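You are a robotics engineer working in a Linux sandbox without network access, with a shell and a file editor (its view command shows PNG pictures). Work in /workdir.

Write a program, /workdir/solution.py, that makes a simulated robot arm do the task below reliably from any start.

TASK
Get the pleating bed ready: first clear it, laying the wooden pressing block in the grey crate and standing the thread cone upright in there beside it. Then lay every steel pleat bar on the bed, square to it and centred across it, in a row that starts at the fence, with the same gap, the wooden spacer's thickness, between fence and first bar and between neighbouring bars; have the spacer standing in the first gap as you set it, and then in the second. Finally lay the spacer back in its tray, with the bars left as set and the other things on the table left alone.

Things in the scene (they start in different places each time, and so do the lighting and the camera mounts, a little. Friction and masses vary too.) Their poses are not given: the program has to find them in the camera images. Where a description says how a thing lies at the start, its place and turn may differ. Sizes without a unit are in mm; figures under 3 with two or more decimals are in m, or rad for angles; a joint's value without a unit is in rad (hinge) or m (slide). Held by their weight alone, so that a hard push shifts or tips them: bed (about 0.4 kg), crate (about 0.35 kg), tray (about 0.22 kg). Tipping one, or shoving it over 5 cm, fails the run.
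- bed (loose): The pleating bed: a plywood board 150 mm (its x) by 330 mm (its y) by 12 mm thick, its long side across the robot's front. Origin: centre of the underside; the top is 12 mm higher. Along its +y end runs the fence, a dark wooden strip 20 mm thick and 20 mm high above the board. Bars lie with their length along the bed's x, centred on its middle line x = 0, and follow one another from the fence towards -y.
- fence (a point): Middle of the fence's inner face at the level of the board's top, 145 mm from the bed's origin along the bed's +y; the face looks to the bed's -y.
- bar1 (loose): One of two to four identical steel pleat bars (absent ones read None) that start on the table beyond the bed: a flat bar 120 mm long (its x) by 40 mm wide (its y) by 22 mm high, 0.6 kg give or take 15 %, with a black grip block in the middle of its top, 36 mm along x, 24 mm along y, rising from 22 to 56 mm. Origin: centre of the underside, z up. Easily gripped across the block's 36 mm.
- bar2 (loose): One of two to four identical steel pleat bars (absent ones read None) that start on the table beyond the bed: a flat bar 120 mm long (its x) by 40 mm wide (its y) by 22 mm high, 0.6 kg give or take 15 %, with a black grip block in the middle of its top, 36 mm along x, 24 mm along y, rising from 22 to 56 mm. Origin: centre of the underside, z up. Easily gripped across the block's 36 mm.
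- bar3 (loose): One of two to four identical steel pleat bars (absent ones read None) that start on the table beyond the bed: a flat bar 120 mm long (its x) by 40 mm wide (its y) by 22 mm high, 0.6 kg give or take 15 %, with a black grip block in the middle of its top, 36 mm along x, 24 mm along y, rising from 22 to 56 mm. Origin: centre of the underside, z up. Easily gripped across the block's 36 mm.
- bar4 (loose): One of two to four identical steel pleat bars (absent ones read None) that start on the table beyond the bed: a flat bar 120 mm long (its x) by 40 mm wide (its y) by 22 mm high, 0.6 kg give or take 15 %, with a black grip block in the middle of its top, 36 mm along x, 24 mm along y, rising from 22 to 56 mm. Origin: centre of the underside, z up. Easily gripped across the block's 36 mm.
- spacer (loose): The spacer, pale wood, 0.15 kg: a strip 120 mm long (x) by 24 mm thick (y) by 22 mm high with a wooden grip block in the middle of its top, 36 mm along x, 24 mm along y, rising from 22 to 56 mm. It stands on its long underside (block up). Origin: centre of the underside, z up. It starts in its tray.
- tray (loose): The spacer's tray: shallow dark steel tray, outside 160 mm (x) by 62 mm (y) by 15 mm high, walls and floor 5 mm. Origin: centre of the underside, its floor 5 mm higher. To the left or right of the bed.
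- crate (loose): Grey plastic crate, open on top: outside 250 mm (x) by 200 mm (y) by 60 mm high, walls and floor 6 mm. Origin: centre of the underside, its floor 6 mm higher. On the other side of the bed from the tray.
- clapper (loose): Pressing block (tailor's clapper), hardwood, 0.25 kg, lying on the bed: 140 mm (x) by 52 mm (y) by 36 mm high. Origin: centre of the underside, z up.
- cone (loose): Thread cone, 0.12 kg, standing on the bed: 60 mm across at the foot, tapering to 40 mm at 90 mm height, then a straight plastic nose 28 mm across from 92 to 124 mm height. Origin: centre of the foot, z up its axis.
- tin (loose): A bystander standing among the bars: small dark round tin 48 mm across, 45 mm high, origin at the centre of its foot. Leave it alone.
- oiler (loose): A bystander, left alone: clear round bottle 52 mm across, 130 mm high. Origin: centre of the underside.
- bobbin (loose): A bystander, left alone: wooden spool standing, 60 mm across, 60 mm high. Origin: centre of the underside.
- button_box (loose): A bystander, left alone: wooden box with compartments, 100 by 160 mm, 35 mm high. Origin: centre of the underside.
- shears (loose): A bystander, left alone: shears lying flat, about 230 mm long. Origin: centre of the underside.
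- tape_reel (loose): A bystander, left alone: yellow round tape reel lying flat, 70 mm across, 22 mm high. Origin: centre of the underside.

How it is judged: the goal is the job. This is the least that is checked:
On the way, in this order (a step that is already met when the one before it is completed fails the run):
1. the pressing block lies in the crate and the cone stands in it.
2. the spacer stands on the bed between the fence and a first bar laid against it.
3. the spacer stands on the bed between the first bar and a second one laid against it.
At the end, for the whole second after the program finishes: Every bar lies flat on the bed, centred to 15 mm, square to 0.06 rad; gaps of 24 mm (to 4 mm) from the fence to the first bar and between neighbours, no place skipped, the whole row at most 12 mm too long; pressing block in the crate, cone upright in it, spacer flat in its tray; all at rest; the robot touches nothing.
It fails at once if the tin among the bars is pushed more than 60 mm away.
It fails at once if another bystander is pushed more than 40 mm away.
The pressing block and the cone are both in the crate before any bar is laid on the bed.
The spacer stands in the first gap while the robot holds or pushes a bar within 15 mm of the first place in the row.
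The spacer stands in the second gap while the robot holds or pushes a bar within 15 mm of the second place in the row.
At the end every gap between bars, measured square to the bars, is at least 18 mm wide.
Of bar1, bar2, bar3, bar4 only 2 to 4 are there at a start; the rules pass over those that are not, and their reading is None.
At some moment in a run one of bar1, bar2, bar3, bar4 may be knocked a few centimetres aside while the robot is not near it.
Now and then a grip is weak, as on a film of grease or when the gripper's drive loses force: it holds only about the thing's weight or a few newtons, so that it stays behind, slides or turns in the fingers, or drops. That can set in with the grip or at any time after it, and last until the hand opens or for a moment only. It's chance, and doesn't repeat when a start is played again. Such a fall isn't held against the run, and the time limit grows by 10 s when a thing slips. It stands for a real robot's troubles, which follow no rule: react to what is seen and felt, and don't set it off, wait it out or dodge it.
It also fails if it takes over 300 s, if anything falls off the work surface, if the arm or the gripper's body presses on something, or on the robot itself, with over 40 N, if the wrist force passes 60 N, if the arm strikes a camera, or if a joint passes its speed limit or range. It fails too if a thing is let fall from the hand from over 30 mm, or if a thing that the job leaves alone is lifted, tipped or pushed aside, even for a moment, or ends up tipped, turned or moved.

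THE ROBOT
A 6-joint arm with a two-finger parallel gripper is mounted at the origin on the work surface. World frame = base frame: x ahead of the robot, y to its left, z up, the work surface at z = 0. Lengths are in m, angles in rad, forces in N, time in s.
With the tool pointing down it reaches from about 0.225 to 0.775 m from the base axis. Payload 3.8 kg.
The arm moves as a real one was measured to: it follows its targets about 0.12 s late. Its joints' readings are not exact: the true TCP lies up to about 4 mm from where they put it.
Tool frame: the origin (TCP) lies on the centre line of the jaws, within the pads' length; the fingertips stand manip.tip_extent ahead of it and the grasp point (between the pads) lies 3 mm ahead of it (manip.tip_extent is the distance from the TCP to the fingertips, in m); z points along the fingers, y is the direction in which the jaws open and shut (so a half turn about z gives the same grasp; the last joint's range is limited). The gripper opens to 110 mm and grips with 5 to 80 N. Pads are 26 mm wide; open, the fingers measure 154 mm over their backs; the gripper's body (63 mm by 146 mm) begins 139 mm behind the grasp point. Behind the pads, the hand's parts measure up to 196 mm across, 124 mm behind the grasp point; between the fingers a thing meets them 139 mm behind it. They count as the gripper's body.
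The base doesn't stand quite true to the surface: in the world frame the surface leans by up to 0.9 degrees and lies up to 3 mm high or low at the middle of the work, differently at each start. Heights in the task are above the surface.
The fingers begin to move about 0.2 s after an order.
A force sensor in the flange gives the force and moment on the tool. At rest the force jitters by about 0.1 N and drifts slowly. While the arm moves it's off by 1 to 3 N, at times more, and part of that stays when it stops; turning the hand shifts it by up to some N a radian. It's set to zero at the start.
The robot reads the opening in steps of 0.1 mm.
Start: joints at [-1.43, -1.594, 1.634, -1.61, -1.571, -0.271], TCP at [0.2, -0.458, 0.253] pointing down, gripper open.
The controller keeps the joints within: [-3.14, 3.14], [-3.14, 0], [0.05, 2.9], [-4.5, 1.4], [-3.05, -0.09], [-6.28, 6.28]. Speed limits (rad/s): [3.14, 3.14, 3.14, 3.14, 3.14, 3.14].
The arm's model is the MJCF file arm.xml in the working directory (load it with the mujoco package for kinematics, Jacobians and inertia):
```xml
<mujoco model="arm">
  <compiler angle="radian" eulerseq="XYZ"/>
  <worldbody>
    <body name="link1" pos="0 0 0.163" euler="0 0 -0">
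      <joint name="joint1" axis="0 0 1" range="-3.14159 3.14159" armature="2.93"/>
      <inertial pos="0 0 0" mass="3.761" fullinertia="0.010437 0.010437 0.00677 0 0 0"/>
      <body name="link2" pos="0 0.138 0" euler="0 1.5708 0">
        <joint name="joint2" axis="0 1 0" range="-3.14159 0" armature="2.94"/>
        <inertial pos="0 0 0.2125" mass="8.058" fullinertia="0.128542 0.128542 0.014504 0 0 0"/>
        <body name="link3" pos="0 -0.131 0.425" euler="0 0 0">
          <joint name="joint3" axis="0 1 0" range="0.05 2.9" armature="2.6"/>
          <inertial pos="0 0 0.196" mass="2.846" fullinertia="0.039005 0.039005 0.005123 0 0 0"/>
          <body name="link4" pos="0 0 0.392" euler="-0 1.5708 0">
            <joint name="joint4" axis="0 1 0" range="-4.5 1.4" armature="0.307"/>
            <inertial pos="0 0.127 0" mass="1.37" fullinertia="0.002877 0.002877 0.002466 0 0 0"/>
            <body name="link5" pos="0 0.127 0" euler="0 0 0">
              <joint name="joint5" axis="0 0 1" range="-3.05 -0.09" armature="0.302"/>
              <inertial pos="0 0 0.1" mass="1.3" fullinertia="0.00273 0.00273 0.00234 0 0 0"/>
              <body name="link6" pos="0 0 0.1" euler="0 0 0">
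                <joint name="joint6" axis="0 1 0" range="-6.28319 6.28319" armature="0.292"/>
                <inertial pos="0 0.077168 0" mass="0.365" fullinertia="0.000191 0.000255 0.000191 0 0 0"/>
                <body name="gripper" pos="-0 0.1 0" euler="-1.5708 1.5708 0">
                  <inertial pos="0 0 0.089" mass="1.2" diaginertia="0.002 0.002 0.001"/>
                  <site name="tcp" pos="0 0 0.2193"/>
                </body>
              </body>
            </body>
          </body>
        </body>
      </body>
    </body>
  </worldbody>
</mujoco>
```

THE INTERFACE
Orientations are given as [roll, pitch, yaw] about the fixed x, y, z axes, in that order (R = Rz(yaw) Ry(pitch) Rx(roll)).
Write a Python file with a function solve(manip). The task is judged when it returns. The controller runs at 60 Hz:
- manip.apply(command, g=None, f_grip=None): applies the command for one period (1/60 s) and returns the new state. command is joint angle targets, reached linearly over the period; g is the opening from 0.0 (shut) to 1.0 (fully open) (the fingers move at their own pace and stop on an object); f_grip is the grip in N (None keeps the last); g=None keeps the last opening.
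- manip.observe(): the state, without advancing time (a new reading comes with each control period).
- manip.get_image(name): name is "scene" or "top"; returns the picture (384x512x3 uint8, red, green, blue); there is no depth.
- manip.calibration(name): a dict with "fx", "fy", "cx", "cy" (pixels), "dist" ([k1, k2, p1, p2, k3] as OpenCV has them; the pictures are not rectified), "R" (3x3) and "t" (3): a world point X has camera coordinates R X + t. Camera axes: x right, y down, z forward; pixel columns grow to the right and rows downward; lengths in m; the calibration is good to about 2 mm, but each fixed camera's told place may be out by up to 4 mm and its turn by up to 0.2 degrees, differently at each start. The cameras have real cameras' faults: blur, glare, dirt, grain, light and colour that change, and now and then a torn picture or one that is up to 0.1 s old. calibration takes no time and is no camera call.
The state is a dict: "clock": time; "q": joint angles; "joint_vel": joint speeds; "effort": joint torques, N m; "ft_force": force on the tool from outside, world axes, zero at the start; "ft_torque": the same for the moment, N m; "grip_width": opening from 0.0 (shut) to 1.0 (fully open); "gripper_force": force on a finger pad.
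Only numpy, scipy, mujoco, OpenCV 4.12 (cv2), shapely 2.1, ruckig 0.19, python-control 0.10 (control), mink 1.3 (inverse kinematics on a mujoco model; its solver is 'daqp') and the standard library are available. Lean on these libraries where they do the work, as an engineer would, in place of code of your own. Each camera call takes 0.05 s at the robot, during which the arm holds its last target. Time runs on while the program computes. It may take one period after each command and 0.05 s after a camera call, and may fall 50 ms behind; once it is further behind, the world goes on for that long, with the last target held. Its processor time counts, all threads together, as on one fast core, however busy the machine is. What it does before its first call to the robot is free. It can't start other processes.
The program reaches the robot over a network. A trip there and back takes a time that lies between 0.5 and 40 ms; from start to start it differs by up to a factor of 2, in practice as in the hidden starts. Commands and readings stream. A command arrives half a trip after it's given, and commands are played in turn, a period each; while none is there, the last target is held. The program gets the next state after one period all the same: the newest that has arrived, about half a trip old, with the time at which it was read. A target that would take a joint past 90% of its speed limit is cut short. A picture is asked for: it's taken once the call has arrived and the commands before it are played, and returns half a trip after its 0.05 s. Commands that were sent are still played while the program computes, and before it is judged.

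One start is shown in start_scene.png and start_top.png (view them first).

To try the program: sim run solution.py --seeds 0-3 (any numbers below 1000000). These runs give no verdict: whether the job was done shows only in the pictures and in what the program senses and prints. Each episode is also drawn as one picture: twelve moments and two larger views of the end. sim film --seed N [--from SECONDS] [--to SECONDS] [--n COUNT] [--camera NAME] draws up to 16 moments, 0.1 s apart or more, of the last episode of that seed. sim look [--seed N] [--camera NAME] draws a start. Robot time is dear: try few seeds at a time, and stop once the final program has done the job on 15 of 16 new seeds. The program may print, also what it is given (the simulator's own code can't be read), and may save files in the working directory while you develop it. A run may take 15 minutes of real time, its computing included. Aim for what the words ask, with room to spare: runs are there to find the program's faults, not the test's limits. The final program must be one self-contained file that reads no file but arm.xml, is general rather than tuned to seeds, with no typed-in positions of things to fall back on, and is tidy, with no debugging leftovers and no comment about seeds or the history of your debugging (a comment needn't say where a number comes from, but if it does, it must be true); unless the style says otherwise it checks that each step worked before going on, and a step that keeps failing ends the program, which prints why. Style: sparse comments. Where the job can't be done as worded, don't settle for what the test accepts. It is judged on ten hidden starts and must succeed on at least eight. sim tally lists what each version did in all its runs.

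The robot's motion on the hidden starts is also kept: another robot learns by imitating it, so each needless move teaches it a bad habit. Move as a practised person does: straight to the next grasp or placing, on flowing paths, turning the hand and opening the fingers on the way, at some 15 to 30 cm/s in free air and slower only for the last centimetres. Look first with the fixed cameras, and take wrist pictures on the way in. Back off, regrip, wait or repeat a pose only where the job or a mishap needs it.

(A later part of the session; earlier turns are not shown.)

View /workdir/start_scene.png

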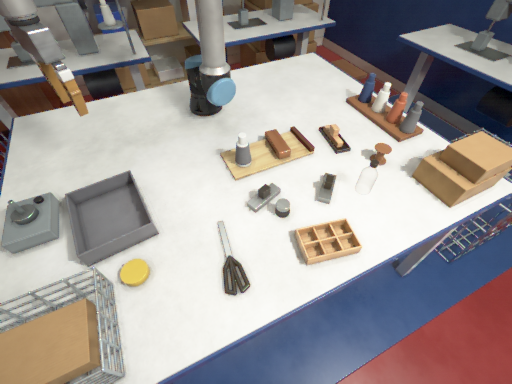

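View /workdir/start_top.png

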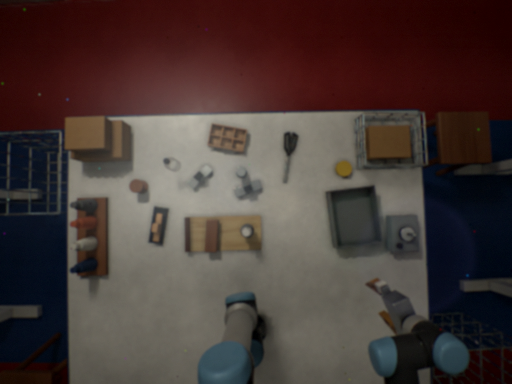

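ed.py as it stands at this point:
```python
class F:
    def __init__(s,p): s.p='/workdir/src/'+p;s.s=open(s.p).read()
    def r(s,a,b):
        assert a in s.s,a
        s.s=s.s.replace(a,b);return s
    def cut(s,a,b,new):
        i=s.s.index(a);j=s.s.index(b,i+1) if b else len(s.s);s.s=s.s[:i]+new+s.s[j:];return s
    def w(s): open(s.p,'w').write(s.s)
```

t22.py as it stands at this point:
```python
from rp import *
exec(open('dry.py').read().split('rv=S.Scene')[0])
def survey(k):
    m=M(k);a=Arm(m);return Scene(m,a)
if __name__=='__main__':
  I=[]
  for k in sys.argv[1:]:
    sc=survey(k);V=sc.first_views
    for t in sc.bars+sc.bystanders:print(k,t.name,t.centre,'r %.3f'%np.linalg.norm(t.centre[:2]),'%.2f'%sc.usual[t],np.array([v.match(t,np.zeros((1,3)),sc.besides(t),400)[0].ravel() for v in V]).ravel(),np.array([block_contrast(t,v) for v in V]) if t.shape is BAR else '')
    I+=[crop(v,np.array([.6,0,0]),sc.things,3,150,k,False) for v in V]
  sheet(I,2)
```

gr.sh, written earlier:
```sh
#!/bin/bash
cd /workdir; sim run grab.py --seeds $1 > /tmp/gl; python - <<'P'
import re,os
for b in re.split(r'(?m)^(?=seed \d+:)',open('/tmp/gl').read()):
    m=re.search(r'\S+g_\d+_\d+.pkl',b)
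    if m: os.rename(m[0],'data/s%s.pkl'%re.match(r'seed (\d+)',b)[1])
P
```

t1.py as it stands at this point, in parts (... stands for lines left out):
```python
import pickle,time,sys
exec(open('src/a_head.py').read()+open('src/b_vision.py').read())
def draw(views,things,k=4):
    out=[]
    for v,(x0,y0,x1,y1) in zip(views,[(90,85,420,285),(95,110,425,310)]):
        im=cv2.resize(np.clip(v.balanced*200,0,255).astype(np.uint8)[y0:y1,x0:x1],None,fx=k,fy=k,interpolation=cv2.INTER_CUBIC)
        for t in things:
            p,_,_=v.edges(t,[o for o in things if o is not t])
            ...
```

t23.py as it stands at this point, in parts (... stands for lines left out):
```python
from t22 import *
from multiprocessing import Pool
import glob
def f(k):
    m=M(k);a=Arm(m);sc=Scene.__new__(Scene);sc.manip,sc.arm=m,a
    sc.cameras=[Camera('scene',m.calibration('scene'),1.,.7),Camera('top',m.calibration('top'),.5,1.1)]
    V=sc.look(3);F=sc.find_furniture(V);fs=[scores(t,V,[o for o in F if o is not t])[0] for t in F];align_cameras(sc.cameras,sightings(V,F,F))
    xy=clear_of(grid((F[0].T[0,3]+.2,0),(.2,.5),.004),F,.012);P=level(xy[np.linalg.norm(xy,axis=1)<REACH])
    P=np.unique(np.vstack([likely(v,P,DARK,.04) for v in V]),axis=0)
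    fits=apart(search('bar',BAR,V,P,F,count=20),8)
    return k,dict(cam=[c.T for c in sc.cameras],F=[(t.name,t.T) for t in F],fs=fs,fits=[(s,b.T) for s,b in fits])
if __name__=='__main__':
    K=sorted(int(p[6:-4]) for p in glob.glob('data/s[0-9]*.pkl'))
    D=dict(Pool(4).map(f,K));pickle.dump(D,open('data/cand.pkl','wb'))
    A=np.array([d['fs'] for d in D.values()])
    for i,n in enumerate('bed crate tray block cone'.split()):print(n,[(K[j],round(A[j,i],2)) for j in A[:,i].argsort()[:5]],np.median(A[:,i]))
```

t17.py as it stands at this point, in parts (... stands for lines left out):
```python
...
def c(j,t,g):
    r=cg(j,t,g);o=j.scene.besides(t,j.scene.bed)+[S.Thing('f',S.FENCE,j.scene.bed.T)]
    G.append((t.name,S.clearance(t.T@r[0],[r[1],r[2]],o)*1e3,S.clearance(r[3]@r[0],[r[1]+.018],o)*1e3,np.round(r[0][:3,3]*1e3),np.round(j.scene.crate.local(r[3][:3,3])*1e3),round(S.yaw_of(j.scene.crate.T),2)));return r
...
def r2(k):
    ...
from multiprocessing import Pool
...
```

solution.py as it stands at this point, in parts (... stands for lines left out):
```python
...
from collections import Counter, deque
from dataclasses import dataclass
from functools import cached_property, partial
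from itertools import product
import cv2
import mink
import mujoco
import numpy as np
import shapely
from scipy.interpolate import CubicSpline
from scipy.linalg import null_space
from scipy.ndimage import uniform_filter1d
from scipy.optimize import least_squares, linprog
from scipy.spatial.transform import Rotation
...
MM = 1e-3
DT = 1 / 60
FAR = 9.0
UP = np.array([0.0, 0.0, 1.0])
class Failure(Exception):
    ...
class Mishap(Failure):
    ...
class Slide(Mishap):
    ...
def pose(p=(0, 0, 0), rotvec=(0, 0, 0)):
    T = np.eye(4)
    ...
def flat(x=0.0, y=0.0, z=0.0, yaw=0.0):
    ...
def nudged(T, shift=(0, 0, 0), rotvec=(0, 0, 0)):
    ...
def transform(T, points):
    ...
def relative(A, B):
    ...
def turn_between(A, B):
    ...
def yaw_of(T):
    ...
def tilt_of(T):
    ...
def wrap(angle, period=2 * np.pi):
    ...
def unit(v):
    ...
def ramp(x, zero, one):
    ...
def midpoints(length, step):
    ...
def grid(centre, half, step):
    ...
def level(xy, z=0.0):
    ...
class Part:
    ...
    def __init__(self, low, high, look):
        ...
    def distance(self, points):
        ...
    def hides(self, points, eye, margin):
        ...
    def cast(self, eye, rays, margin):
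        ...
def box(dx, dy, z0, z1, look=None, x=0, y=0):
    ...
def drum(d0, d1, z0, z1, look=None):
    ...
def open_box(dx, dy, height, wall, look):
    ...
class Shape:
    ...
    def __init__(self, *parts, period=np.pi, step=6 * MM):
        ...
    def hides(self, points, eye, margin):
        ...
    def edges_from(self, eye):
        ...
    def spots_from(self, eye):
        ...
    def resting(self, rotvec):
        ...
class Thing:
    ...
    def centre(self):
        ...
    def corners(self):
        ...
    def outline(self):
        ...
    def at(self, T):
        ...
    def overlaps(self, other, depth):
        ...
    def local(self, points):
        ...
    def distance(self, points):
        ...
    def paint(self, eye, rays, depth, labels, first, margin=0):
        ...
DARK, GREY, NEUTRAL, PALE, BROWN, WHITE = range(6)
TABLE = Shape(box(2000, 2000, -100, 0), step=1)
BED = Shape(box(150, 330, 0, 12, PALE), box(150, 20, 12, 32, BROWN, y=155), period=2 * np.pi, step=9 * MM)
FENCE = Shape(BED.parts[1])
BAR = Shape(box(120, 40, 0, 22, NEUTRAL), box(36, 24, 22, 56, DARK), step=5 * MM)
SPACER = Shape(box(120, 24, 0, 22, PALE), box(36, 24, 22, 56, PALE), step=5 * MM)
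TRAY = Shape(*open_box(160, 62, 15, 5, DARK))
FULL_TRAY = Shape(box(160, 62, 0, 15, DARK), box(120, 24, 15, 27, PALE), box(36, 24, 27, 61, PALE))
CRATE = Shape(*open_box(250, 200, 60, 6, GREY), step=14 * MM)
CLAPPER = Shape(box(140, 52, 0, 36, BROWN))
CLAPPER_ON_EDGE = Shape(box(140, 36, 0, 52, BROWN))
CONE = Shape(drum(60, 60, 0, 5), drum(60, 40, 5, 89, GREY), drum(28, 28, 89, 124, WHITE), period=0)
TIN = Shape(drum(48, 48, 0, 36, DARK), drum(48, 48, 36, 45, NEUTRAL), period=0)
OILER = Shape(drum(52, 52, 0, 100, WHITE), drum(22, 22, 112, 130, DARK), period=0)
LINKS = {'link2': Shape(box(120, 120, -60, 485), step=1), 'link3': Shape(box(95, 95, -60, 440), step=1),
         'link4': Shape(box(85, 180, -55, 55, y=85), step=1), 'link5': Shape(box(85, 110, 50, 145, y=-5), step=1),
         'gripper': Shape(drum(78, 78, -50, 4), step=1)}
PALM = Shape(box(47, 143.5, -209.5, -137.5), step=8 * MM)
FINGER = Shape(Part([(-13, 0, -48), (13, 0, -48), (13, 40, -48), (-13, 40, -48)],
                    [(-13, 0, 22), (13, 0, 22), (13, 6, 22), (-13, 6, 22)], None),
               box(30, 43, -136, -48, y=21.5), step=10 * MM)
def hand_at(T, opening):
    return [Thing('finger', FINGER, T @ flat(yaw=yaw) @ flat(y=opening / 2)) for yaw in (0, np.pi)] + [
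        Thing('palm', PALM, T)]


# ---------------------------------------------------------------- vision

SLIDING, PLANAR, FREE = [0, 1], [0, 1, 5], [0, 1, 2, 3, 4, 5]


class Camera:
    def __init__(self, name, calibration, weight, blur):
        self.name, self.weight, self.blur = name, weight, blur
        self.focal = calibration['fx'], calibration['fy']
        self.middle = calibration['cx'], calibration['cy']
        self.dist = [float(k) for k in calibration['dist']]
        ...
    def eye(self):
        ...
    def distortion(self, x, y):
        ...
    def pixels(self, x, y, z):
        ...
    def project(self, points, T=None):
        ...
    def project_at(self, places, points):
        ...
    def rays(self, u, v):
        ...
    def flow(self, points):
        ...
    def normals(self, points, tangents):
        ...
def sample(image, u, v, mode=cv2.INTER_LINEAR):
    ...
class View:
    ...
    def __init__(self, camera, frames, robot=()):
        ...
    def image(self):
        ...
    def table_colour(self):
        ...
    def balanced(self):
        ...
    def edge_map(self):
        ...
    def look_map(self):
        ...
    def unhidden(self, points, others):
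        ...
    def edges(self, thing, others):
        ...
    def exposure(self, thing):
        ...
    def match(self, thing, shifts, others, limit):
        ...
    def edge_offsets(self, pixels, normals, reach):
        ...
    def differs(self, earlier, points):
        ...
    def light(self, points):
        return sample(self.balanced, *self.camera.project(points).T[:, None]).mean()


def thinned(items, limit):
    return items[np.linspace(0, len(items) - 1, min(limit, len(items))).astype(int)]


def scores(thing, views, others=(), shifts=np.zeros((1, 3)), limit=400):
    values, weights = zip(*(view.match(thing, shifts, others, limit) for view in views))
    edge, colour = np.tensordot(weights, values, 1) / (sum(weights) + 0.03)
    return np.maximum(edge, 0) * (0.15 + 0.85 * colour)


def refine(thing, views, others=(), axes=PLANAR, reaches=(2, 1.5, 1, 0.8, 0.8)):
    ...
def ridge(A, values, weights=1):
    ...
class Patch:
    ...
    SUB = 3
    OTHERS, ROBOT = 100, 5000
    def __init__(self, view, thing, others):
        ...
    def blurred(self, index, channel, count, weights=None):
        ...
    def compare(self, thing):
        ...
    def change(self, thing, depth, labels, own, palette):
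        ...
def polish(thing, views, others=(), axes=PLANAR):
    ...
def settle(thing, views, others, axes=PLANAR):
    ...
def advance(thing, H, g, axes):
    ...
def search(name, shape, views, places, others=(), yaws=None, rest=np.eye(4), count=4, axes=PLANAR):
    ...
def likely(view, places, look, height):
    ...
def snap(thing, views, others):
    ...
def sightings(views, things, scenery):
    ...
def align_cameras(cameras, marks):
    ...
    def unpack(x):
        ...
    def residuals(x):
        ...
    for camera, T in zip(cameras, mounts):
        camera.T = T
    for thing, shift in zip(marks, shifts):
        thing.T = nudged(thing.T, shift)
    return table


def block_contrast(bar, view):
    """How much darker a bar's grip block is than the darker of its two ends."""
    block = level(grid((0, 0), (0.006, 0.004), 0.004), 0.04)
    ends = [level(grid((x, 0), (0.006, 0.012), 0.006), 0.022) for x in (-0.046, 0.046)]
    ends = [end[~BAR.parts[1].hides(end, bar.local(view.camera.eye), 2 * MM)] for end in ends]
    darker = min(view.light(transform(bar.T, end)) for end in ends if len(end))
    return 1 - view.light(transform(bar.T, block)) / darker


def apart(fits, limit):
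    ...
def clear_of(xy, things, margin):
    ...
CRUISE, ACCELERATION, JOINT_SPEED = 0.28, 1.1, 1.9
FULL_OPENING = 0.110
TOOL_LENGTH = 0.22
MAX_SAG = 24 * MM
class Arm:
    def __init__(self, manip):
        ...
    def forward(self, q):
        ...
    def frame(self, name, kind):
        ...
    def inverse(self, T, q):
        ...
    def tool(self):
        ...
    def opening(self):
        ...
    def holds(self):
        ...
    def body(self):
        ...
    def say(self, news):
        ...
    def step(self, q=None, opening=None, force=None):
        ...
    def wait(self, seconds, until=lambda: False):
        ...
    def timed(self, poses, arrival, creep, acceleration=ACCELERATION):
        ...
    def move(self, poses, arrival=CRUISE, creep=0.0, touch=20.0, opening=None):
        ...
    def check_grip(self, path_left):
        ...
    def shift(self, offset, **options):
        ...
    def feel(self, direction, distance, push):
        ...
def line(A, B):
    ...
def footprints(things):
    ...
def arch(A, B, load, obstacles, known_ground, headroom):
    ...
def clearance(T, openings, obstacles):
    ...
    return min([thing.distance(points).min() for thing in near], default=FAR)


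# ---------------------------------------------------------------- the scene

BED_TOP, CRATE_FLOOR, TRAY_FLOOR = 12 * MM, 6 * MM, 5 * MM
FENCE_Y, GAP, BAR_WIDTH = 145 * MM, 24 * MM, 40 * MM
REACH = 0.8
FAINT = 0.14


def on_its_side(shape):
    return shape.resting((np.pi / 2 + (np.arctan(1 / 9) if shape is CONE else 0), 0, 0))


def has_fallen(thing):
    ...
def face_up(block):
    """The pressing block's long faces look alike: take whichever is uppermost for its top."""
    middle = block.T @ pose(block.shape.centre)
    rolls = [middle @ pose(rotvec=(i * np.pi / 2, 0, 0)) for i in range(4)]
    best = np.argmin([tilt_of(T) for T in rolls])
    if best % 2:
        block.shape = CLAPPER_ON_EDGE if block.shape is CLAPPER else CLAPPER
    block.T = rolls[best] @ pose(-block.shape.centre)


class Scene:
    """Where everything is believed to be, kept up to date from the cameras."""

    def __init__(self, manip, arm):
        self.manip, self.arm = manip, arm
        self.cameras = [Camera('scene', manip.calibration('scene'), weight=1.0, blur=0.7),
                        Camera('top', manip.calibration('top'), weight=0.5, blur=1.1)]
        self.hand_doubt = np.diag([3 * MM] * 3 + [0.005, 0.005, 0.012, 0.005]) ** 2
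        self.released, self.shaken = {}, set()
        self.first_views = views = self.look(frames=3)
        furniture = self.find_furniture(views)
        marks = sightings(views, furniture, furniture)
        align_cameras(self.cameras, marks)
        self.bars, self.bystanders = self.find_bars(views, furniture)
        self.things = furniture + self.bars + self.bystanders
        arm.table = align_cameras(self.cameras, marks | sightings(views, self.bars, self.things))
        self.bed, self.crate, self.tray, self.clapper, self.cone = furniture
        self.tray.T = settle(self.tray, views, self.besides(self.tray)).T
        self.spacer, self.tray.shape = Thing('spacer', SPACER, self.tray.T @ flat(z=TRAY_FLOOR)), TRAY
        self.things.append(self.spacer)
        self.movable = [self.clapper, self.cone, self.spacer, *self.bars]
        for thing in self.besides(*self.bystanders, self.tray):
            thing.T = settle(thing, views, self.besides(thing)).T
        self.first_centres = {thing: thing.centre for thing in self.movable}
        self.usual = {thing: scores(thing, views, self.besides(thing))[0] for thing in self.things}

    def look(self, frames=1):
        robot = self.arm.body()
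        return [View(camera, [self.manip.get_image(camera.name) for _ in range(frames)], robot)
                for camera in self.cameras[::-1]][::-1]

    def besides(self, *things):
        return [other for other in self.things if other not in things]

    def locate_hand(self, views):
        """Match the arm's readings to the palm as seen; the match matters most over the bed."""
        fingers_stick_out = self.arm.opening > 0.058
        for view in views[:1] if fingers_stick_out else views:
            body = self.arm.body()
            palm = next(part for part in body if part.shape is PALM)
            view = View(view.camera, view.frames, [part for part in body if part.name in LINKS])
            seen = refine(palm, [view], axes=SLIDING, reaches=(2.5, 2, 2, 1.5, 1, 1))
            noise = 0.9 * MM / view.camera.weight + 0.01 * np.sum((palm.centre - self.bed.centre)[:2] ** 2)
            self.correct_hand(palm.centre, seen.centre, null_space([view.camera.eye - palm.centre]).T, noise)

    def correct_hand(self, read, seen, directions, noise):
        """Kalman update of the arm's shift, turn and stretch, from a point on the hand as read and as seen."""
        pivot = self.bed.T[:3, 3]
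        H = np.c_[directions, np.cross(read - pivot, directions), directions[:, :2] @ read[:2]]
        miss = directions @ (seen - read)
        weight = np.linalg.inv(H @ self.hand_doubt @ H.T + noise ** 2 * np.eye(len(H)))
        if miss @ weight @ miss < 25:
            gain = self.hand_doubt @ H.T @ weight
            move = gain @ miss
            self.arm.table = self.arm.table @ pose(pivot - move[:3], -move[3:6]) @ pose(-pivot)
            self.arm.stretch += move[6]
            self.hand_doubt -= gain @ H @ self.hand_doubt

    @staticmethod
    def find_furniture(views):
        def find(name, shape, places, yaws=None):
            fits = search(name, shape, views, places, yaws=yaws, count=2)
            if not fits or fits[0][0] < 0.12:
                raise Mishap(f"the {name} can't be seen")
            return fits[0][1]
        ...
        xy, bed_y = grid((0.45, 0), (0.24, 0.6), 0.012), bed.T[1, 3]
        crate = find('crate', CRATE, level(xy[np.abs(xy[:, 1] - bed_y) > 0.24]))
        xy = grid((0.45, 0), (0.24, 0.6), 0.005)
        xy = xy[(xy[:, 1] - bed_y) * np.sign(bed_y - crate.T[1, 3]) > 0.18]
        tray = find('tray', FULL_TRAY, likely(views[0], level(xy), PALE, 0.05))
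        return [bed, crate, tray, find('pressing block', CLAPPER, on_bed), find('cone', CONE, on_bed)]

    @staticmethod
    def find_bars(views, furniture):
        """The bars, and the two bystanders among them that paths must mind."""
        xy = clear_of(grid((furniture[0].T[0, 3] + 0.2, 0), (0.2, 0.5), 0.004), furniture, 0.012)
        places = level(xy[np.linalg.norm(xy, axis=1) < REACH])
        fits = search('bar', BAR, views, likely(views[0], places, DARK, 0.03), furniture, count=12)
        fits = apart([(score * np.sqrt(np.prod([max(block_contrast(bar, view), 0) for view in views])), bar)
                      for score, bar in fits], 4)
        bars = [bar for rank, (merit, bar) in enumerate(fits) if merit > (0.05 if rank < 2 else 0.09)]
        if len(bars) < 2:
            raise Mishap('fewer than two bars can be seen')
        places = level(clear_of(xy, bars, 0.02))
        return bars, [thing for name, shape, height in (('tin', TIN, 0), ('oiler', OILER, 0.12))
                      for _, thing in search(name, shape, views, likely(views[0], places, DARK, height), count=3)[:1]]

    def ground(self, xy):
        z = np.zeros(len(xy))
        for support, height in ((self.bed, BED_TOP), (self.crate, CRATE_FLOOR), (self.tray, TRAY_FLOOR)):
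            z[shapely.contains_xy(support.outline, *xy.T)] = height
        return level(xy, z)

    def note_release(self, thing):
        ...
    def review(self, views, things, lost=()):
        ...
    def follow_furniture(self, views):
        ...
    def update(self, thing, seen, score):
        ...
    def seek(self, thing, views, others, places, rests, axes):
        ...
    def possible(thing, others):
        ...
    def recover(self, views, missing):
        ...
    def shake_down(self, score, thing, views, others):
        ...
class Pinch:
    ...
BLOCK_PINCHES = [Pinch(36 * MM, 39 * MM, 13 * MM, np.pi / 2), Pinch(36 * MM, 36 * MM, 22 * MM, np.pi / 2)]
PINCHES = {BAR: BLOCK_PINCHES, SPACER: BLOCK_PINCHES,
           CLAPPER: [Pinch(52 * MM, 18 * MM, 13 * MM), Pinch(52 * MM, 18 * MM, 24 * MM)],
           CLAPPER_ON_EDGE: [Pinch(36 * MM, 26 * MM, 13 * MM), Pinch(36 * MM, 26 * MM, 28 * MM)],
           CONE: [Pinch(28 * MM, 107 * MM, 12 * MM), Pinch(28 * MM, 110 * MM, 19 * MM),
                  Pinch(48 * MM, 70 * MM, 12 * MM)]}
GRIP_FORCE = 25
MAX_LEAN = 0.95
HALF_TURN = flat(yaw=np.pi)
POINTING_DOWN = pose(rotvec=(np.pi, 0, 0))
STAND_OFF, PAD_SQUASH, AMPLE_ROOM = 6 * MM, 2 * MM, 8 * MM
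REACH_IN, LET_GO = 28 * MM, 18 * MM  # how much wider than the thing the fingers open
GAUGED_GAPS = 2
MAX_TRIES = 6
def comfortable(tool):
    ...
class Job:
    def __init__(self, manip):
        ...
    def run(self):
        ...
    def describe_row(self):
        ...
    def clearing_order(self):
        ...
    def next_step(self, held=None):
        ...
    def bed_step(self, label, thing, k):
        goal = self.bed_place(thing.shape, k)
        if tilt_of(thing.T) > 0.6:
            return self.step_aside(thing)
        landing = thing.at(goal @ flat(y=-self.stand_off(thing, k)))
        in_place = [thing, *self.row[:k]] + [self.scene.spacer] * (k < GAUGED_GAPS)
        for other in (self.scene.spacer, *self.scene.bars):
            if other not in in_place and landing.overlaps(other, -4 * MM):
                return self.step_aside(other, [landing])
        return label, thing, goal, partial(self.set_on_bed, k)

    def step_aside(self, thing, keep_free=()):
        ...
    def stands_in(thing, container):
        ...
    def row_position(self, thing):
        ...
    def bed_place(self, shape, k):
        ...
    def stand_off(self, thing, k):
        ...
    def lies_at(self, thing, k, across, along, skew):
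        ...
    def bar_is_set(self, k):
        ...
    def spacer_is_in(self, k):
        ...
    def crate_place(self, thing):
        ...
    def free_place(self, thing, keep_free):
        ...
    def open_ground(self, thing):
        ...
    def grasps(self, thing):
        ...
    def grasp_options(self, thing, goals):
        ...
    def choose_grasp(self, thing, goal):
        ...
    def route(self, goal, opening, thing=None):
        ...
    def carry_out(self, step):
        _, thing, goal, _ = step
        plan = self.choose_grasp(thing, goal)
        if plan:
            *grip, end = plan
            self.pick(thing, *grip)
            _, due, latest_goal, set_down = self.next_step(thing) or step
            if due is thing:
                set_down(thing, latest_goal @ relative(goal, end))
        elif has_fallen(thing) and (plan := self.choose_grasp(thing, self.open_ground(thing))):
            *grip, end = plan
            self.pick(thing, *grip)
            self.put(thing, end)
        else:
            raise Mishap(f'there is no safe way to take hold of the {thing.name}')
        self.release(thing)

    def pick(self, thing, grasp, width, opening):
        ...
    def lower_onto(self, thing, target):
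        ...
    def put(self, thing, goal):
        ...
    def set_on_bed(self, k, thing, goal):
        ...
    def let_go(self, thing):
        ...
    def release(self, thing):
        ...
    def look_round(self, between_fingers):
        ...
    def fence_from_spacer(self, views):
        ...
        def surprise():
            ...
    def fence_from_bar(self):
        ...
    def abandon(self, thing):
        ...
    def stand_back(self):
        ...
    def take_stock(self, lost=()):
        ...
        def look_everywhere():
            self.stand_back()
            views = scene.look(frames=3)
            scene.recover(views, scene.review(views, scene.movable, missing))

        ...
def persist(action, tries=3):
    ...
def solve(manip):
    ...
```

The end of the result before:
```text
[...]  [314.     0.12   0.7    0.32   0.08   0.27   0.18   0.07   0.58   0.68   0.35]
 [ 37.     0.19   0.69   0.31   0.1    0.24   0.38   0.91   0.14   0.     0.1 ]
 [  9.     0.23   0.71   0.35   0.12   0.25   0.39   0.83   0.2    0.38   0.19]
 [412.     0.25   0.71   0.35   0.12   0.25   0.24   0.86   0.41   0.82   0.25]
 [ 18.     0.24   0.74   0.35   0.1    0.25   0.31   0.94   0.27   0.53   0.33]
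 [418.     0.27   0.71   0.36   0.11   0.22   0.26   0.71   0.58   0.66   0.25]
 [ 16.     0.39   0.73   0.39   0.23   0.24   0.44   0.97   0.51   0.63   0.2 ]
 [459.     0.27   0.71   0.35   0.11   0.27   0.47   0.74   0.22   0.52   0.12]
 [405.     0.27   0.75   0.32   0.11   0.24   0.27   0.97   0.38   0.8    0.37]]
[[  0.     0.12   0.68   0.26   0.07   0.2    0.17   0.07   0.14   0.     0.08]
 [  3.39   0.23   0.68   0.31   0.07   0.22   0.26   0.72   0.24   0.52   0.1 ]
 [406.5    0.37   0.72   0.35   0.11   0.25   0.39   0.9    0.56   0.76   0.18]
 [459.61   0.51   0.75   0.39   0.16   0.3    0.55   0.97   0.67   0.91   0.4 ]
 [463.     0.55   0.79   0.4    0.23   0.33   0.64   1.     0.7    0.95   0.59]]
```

```bash
cd /workdir && python - <<'E'
from ed import F
(F('b_vision.py')
.r('SLIDING, PLANAR, FREE = [0, 1], [0, 1, 5], [0, 1, 2, 3, 4, 5]\n','SLIDING, PLANAR, FREE = [0, 1], [0, 1, 5], [0, 1, 2, 3, 4, 5]\nNO_SHIFT = np.zeros((1, 3))\n')
.r('shifts=np.zeros((1, 3))','shifts=NO_SHIFT')
.cut('def block_contrast','def apart','''def evidence(thing, views, others):
    """Like the score, but content with the right colours in one picture, as glare may spoil the other."""
    edge, colour = np.hstack([view.match(thing, NO_SHIFT, others, 400)[0] for view in views])
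    return edge.mean() * colour.max()


def bar_likeness(bar, views):
    """1 for a dark block between two evenly bright ends, and less for anything else."""
    block = level(grid((0, 0), (0.006, 0.004), 0.004), 0.04)
    ends = [level(grid((x, 0), (0.009, 0.012), 0.003), 0.022) for x in (-0.044, 0.044)]
    contrast, evenness = [], []
    for view in views:
        eye = bar.local(view.camera.eye)
        steel = [view.light(transform(bar.T, end[~BAR.parts[1].hides(end, eye, 3 * MM)])) for end in ends]
        darker = min(end.mean() for end in steel if len(end))
        contrast.append(1 - view.light(transform(bar.T, block)).mean() / darker)
        evenness.append(np.divide(*np.percentile(np.concatenate(steel), (10, 90))))
    return ramp(np.mean(contrast), 0, 0.33) * ramp(max(evenness), 0, 0.75)


''')
.r('''        return sample(self.balanced, *self.camera.project(points).T[:, None]).mean()
''','''        if not len(points):
            return np.zeros(0)
        return sample(self.balanced, *self.camera.project(points).T[:, None])[0].mean(1)
''').w())
(F('d_job.py')
.cut('''        places = level(xy[np.linalg.norm(xy, axis=1) < REACH])
''','    def ground(self','''        places = level(xy[np.linalg.norm(xy, axis=1) < REACH])
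        places = np.unique(np.vstack([likely(view, places, DARK, 0.04) for view in views]), axis=0)
        fits = apart([(evidence(bar, views, furniture) * bar_likeness(bar, views), bar)
                      for _, bar in search('bar', BAR, views, places, furniture, count=20)], 4)
        bars = [bar for rank, (merit, bar) in enumerate(fits) if merit > (0.15 if rank < 2 else 0.22)]
        if len(bars) < 2:
            raise Mishap('fewer than two bars can be seen')
        places, bystanders = level(clear_of(xy, bars, 0.025)), []
        for name, shape in (('tin', TIN), ('oiler', OILER)):
            others = furniture + bars + bystanders
            fits = [(evidence(thing, views, others), thing)
                    for _, thing in search(name, shape, views, places, others, count=12)
                    if not any(thing.overlaps(other, 0) for other in others)]
            bystanders += [thing for _, thing in apart(fits, 1)]
        return bars, bystanders

''').r('REACH = 0.8\n','REACH = 0.775\n').w())
E
cat src/[a-d]_*.py > solution.py
cat > t26.py <<'E'
from t22 import *
from multiprocessing import Pool
import glob
ap=S.apart;G=[]
def a2(f,n):G.append([s for s,_ in ap(f,n+1)]+[0]*5);return ap(f,n)
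S.apart=a2
def f(k):
    G.clear();t0=time.process_time();sc=survey(k);t0=time.process_time()-t0;n=len(sc.bars);v=sc.first_views[0]
    im=np.clip(v.balanced*200,0,255).astype(np.uint8).copy()
    for t in sc.bars+sc.bystanders:cv2.circle(im,tuple(np.int32(v.camera.project(t.centre))),15,dict(bar=(0,200,0),tin=(255,0,0),oiler=(0,0,255))[t.name],1,cv2.LINE_AA)
    for t in sc.things[:5]:cv2.circle(im,tuple(np.int32(v.camera.project(t.centre))),2,(255,0,255),-1)
    im=im[110:285,110:420].copy();cv2.putText(im,str(k),(2,14),0,.5,(255,0,0),2)
    return (k,n,G[0][n-1],G[0][n],*G[1][:2],*G[2][:2],*sc.bystanders[-1].centre[:2],t0),im[...,::-1]
K=sorted(int(p[6:-4]) for p in glob.glob('data/s[0-9]*.pkl'));K=[k for k in K if k>=int(sys.argv[1])]
R=Pool(4).map(f,K);A=np.array([r[0] for r in R]);print('k n weakest bestfalse tin tin2 oil oil2 x y t')
for o in(A[:,2],-A[:,3],A[:,4]-A[:,5],A[:,6]-A[:,7],A[:,9]):print(A[np.argsort(o)[:4]])
print(A[:,-1].mean());pickle.dump(R,open('/tmp/R.pkl','wb'));sheet([r[1] for r in R if r[0][0]>99][:66],6)
E
OMP_NUM_THREADS=1 OPENBLAS_NUM_THREADS=1 python t26.py 0
```

View /workdir/pics/z.png

```text
k n weakest bestfalse tin tin2 oil oil2 x y t
[[  0.     4.     0.27   0.14   0.52   0.2    0.38   0.13   0.72   0.32   5.85]
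 [429.     4.     0.3    0.09   0.61   0.29   0.42   0.1    0.71   0.35   5.58]
 [ 20.     4.     0.3    0.04   0.58   0.25   0.43   0.11   0.72   0.37   5.7 ]
 [ 37.     4.     0.31   0.02   0.72   0.27   0.24   0.12   0.69   0.31   6.15]]
[[ 45.     2.     0.5    0.17   0.58   0.16   0.49   0.11   0.74   0.33   5.51]
 [ 17.     3.     0.41   0.15   0.64   0.27   0.37   0.16   0.73   0.34   5.58]
 [  0.     4.     0.27   0.14   0.52   0.2    0.38   0.13   0.72   0.32   5.85]
 [426.     3.     0.47   0.14   0.52   0.21   0.4    0.12   0.75   0.39   5.47]]
[[428.     3.     0.42   0.02   0.34   0.23   0.36   0.11   0.69   0.31   5.38]
 [443.     3.     0.35   0.11   0.3    0.18   0.36   0.13   0.75   0.34   5.39]
 [ 28.     4.     0.45   0.     0.41   0.23   0.44   0.11   0.72   0.36   6.01]
 [425.     2.     0.45   0.06   0.54   0.35   0.33   0.16   0.73   0.32   5.36]]
[[ 31.     4.     0.45   0.1    0.59   0.26   0.2    0.17   0.71   0.07   6.18]
 [314.     2.     0.51   0.12   0.5    0.24   0.26   0.15   0.7    0.32   5.65]
 [ 37.     4.     0.31   0.02   0.72   0.27   0.24   0.12   0.69   0.31   6.15]
 [  9.     2.     0.49   0.05   0.58   0.36   0.25   0.13   0.71   0.35   5.56]]
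[[ 31.     4.     0.45   0.1    0.59   0.26   0.2    0.17   0.71   0.07   6.18]
 [455.     4.     0.42   0.     0.45   0.12   0.54   0.13   0.79   0.26   5.48]
 [ 46.     4.     0.51   0.     0.68   0.     0.53   0.14   0.68   0.29   6.11]
 [417.     2.     0.47   0.1    0.68   0.23   0.56   0.13   0.74   0.3    5.38]]
5.622872319429824
```

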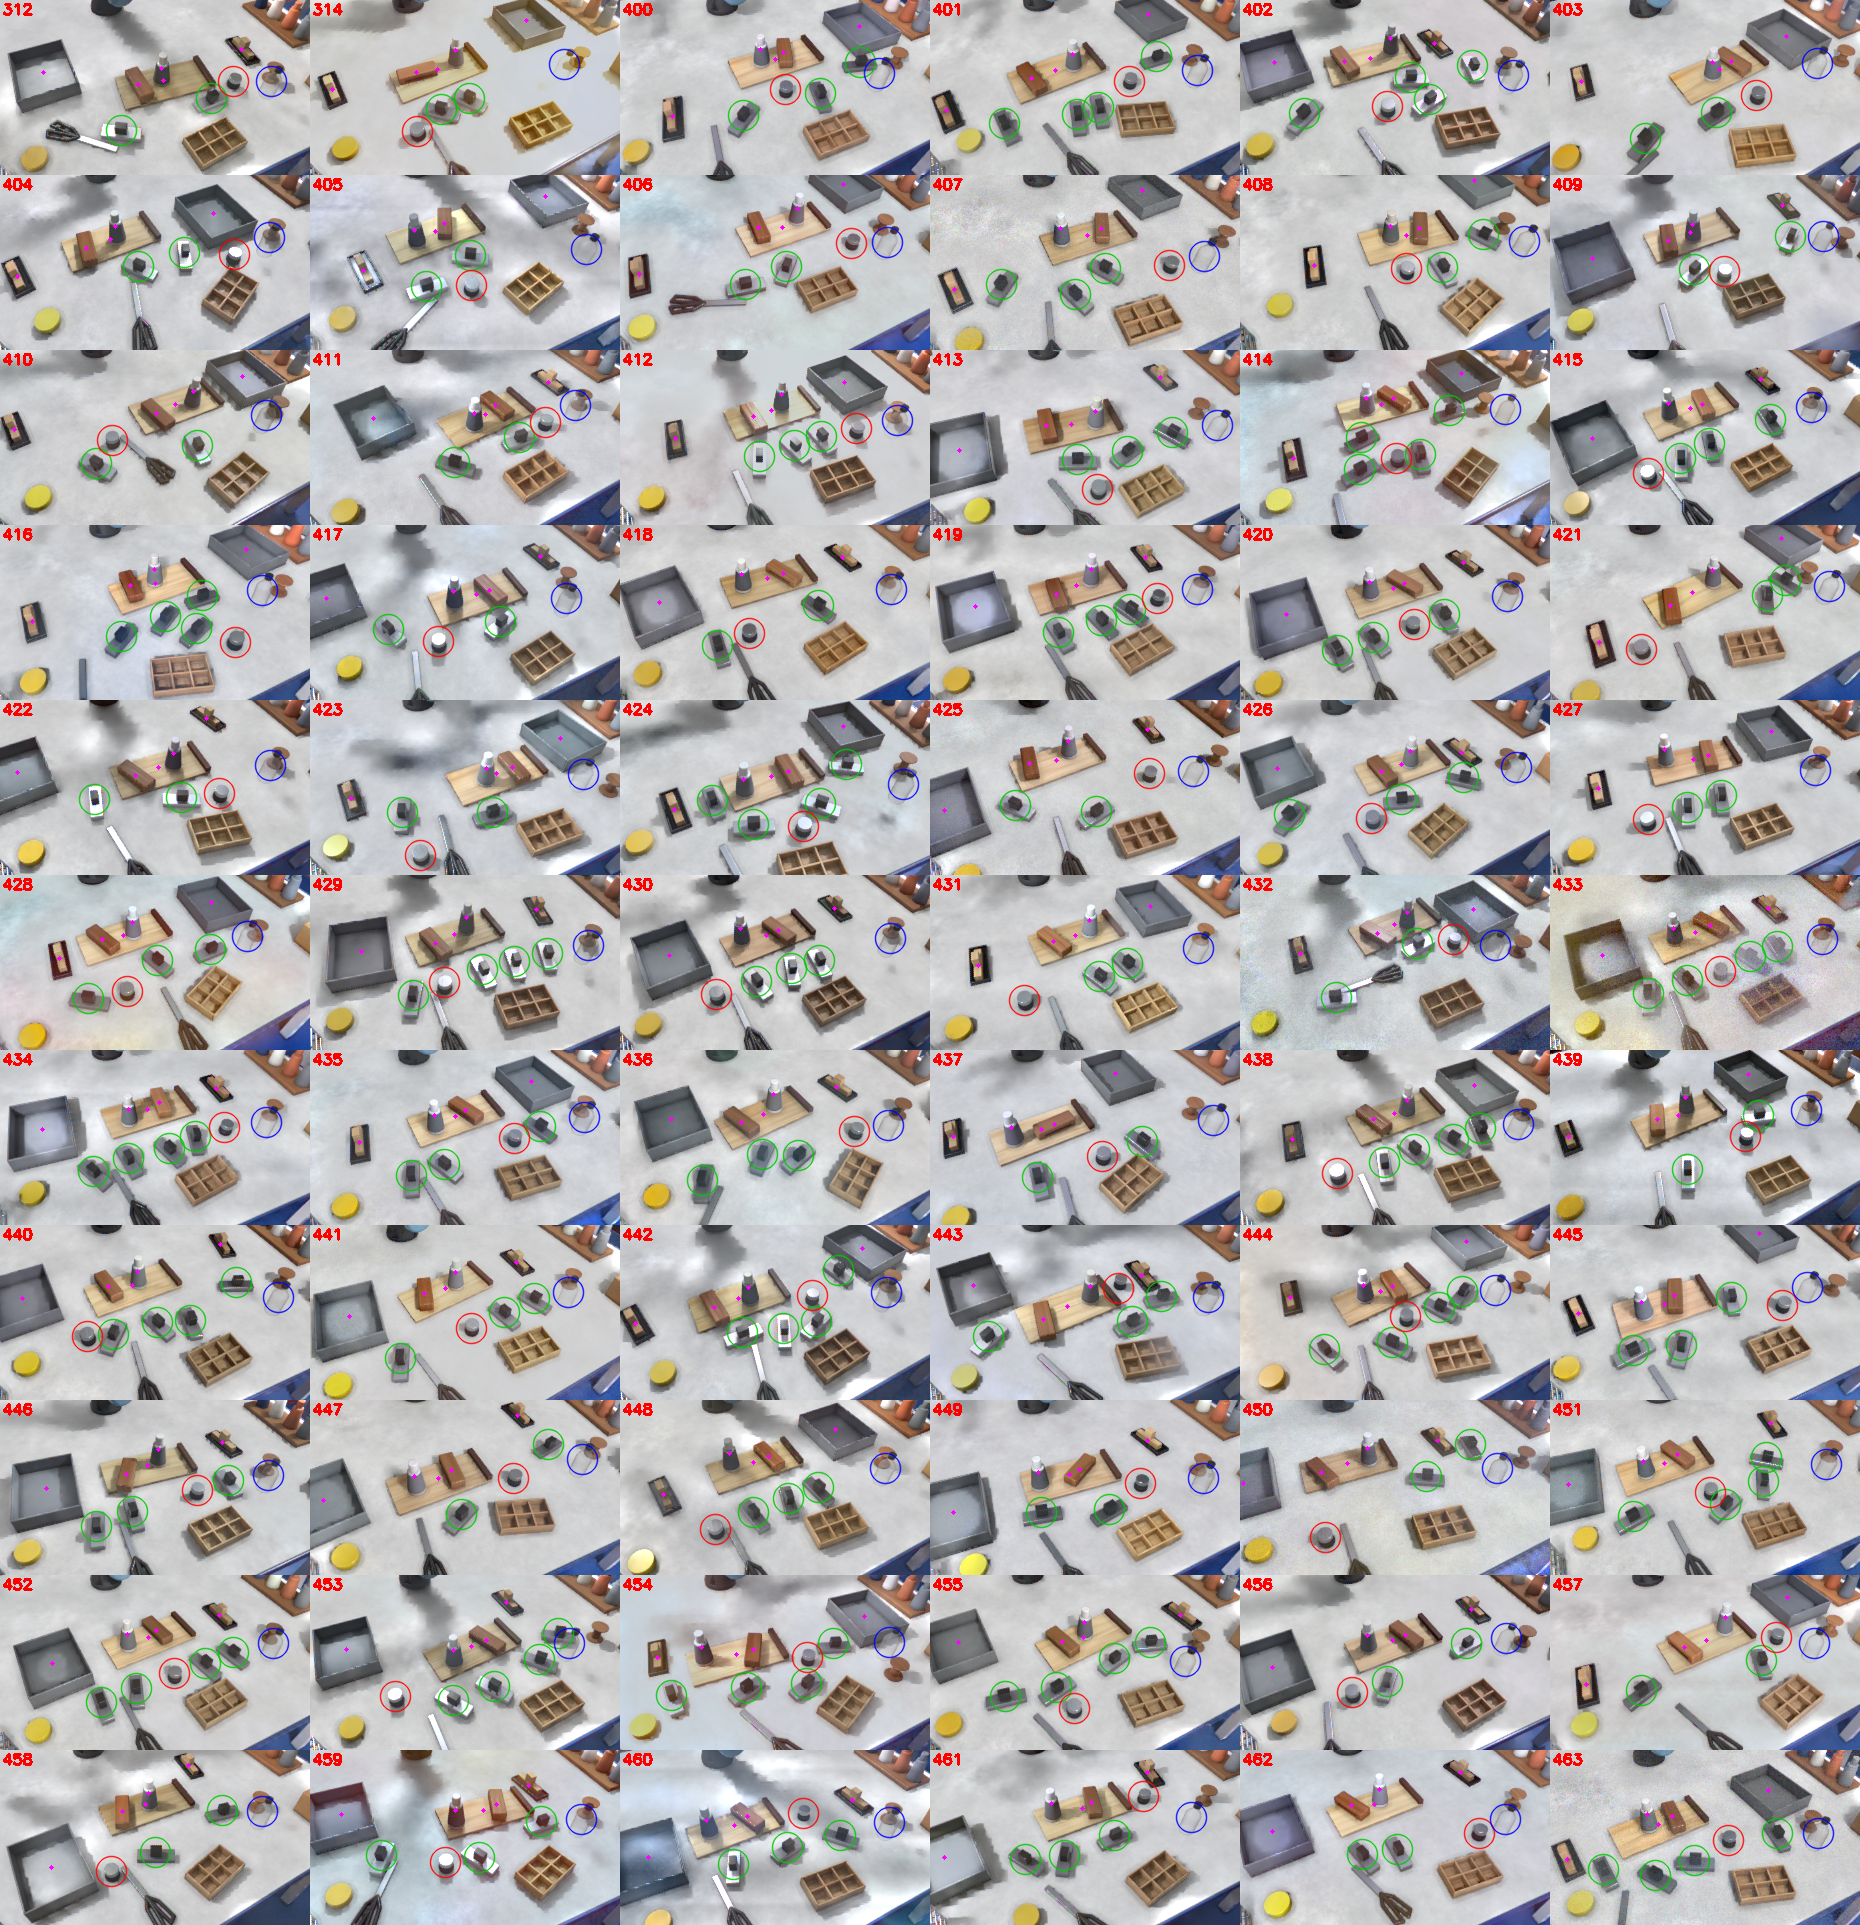

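```bash
cd /workdir && python - <<'E'
from ed import F
(F('d_job.py')
.r('''        self.bars, self.bystanders = self.find_bars(views, furniture)
        self.things = furniture + self.bars + self.bystanders
''','''        self.beyond_bed = grid((furniture[0].T[0, 3] + 0.18, 0), (0.22, 0.5), 0.004)
        self.bars, self.bystanders = self.find_bars(views, furniture), []
        self.things = furniture + self.bars
        self.find_bystanders(views)
''')
.cut('''    @staticmethod
    def find_bars''','        places = level(xy[np.linalg','''    def find_bars(self, views, furniture):
        xy = clear_of(self.beyond_bed, furniture, 0.012)
''')
.cut('        places, bystanders = level','    def ground(self','''        return bars

    def find_bystanders(self, views):
        """Find the two bystanders that grasps must mind; where two places fit about equally, mind both."""
        self.things, self.bystanders = self.besides(*self.bystanders), []
        places = level(clear_of(self.beyond_bed, self.things, 0.02))
        for name, shape in (('tin', TIN), ('oiler', OILER)):
            fits = apart([(score + evidence(thing, views, self.things), thing)
                          for score, thing in search(name, shape, views, places, self.things, count=12)
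                          if not any(thing.overlaps(other, 4 * MM) for other in self.things)], 2)
            found = [thing for merit, thing in fits if merit > 0.8 * fits[0][0]]
            self.bystanders += found
            self.things += found

''')
.r('''        in_place = [thing, *self.row[:k]] + [self.scene.spacer] * (k < GAUGED_GAPS)
''','''        in_place = [self.row[i] for i in range(k) if self.bar_is_set(i)] + [self.scene.spacer] * (k < GAUGED_GAPS)
''')
.r('if other not in in_place and','if other not in (thing, *in_place) and')
.r('''        else:
            raise Mishap(f'there is no safe way''','''        else:
            self.stand_back()
            self.scene.find_bystanders(self.scene.look(frames=3))
            raise Mishap(f'there is no safe way''').w())
E
cat src/[a-d]_*.py > solution.py; ./gr.sh 500-547; export OMP_NUM_THREADS=1 OPENBLAS_NUM_THREADS=1
sed -i 's/r\[0\]\[0\]>99/r[0][0]>499/' t26.py; python t26.py 0
sed -e 's/range(48))/K)/' -e 's/^R=Pool/import glob;K=sorted(int(p[6:-4]) for p in glob.glob("data\/s[0-9]*.pkl"))\nR=Pool/' -e '/^for k,g in/,+1d' -e 's/r=cg(j,t,g);o=/r=cg(j,t,g)\n    if r is None:raise S.Failure("no grasp "+t.name)\n    o=/' t17.py > t27.py; echo 'print([(k,x[0],round(x[1]),x[3]) for k,g in zip(K,R) for x in g if x[1]<5 or abs(x[3][:2]).max()>0 or (x[0]=="bar" and x[1]<15)])' >> t27.py; python t27.py
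```

View /workdir/pics/z.png

```text
k n weakest bestfalse tin tin2 oil oil2 x y t
[[528.     3.     0.24   0.04   0.65   0.4    0.34   0.24   0.74   0.33   5.63]
 [  0.     4.     0.27   0.14   1.12   0.4    0.66   0.23   0.72   0.32   6.15]
 [534.     3.     0.31   0.     0.82   0.28   0.33   0.17   0.7    0.38   5.65]
 [519.     3.     0.32   0.03   1.07   0.36   1.03   0.19   0.73   0.3    5.45]]
[[429.     3.     0.38   0.2    1.17   0.62   0.82   0.19   0.71   0.35   5.16]
 [439.     2.     0.45   0.17   1.37   0.49   0.82   0.19   0.69   0.35   5.23]
 [ 45.     2.     0.5    0.17   1.12   0.36   0.92   0.21   0.74   0.33   5.79]
 [  1.     2.     0.49   0.16   1.17   0.4    0.64   0.2    0.7    0.32   5.32]]
[[528.     3.     0.24   0.04   0.65   0.4    0.34   0.24   0.74   0.33   5.63]
 [524.     2.     0.41   0.1    0.77   0.46   0.28   0.22   0.71   0.37   5.77]
 [ 28.     4.     0.45   0.     0.77   0.46   0.82   0.27   0.72   0.35   5.79]
 [428.     3.     0.42   0.02   0.66   0.33   0.66   0.19   0.69   0.31   5.56]]
[[ 31.     4.     0.45   0.     1.1    0.43   0.35   0.35   0.71   0.07   5.55]
 [524.     2.     0.41   0.1    0.77   0.46   0.28   0.22   0.71   0.37   5.77]
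 [528.     3.     0.24   0.04   0.65   0.4    0.34   0.24   0.74   0.33   5.63]
 [534.     3.     0.31   0.     0.82   0.28   0.33   0.17   0.7    0.38   5.65]]
[[ 31.     4.     0.45   0.     1.1    0.43   0.35   0.35   0.71   0.07   5.55]
 [455.     4.     0.42   0.     0.88   0.16   0.99   0.26   0.79   0.26   5.76]
 [ 46.     4.     0.51   0.04   1.26   0.35   0.97   0.25   0.68   0.29   5.66]
 [538.     2.     0.51   0.09   1.27   0.25   1.01   0.25   0.75   0.29   5.25]]
5.448616226117284
pressing block [8.18139599 9.        ]
cone [61.         42.99999998]
spacer [5.5119608 8.       ]
bar [10.14349931  7.53449288]
[(4, 'bar', 14, array([ 0.,  0., 52.])), (38, 'bar', 14, array([ 0.,  0., 52.])), (41, 'bar', 12, array([ 0.,  0., 52.])), (463, 'bar', 13, array([ 0.,  0., 52.])), (530, 'bar', 13, array([ 0.,  0., 52.])), (539, 'bar', 10, array([ 0.,  0., 52.]))]
```

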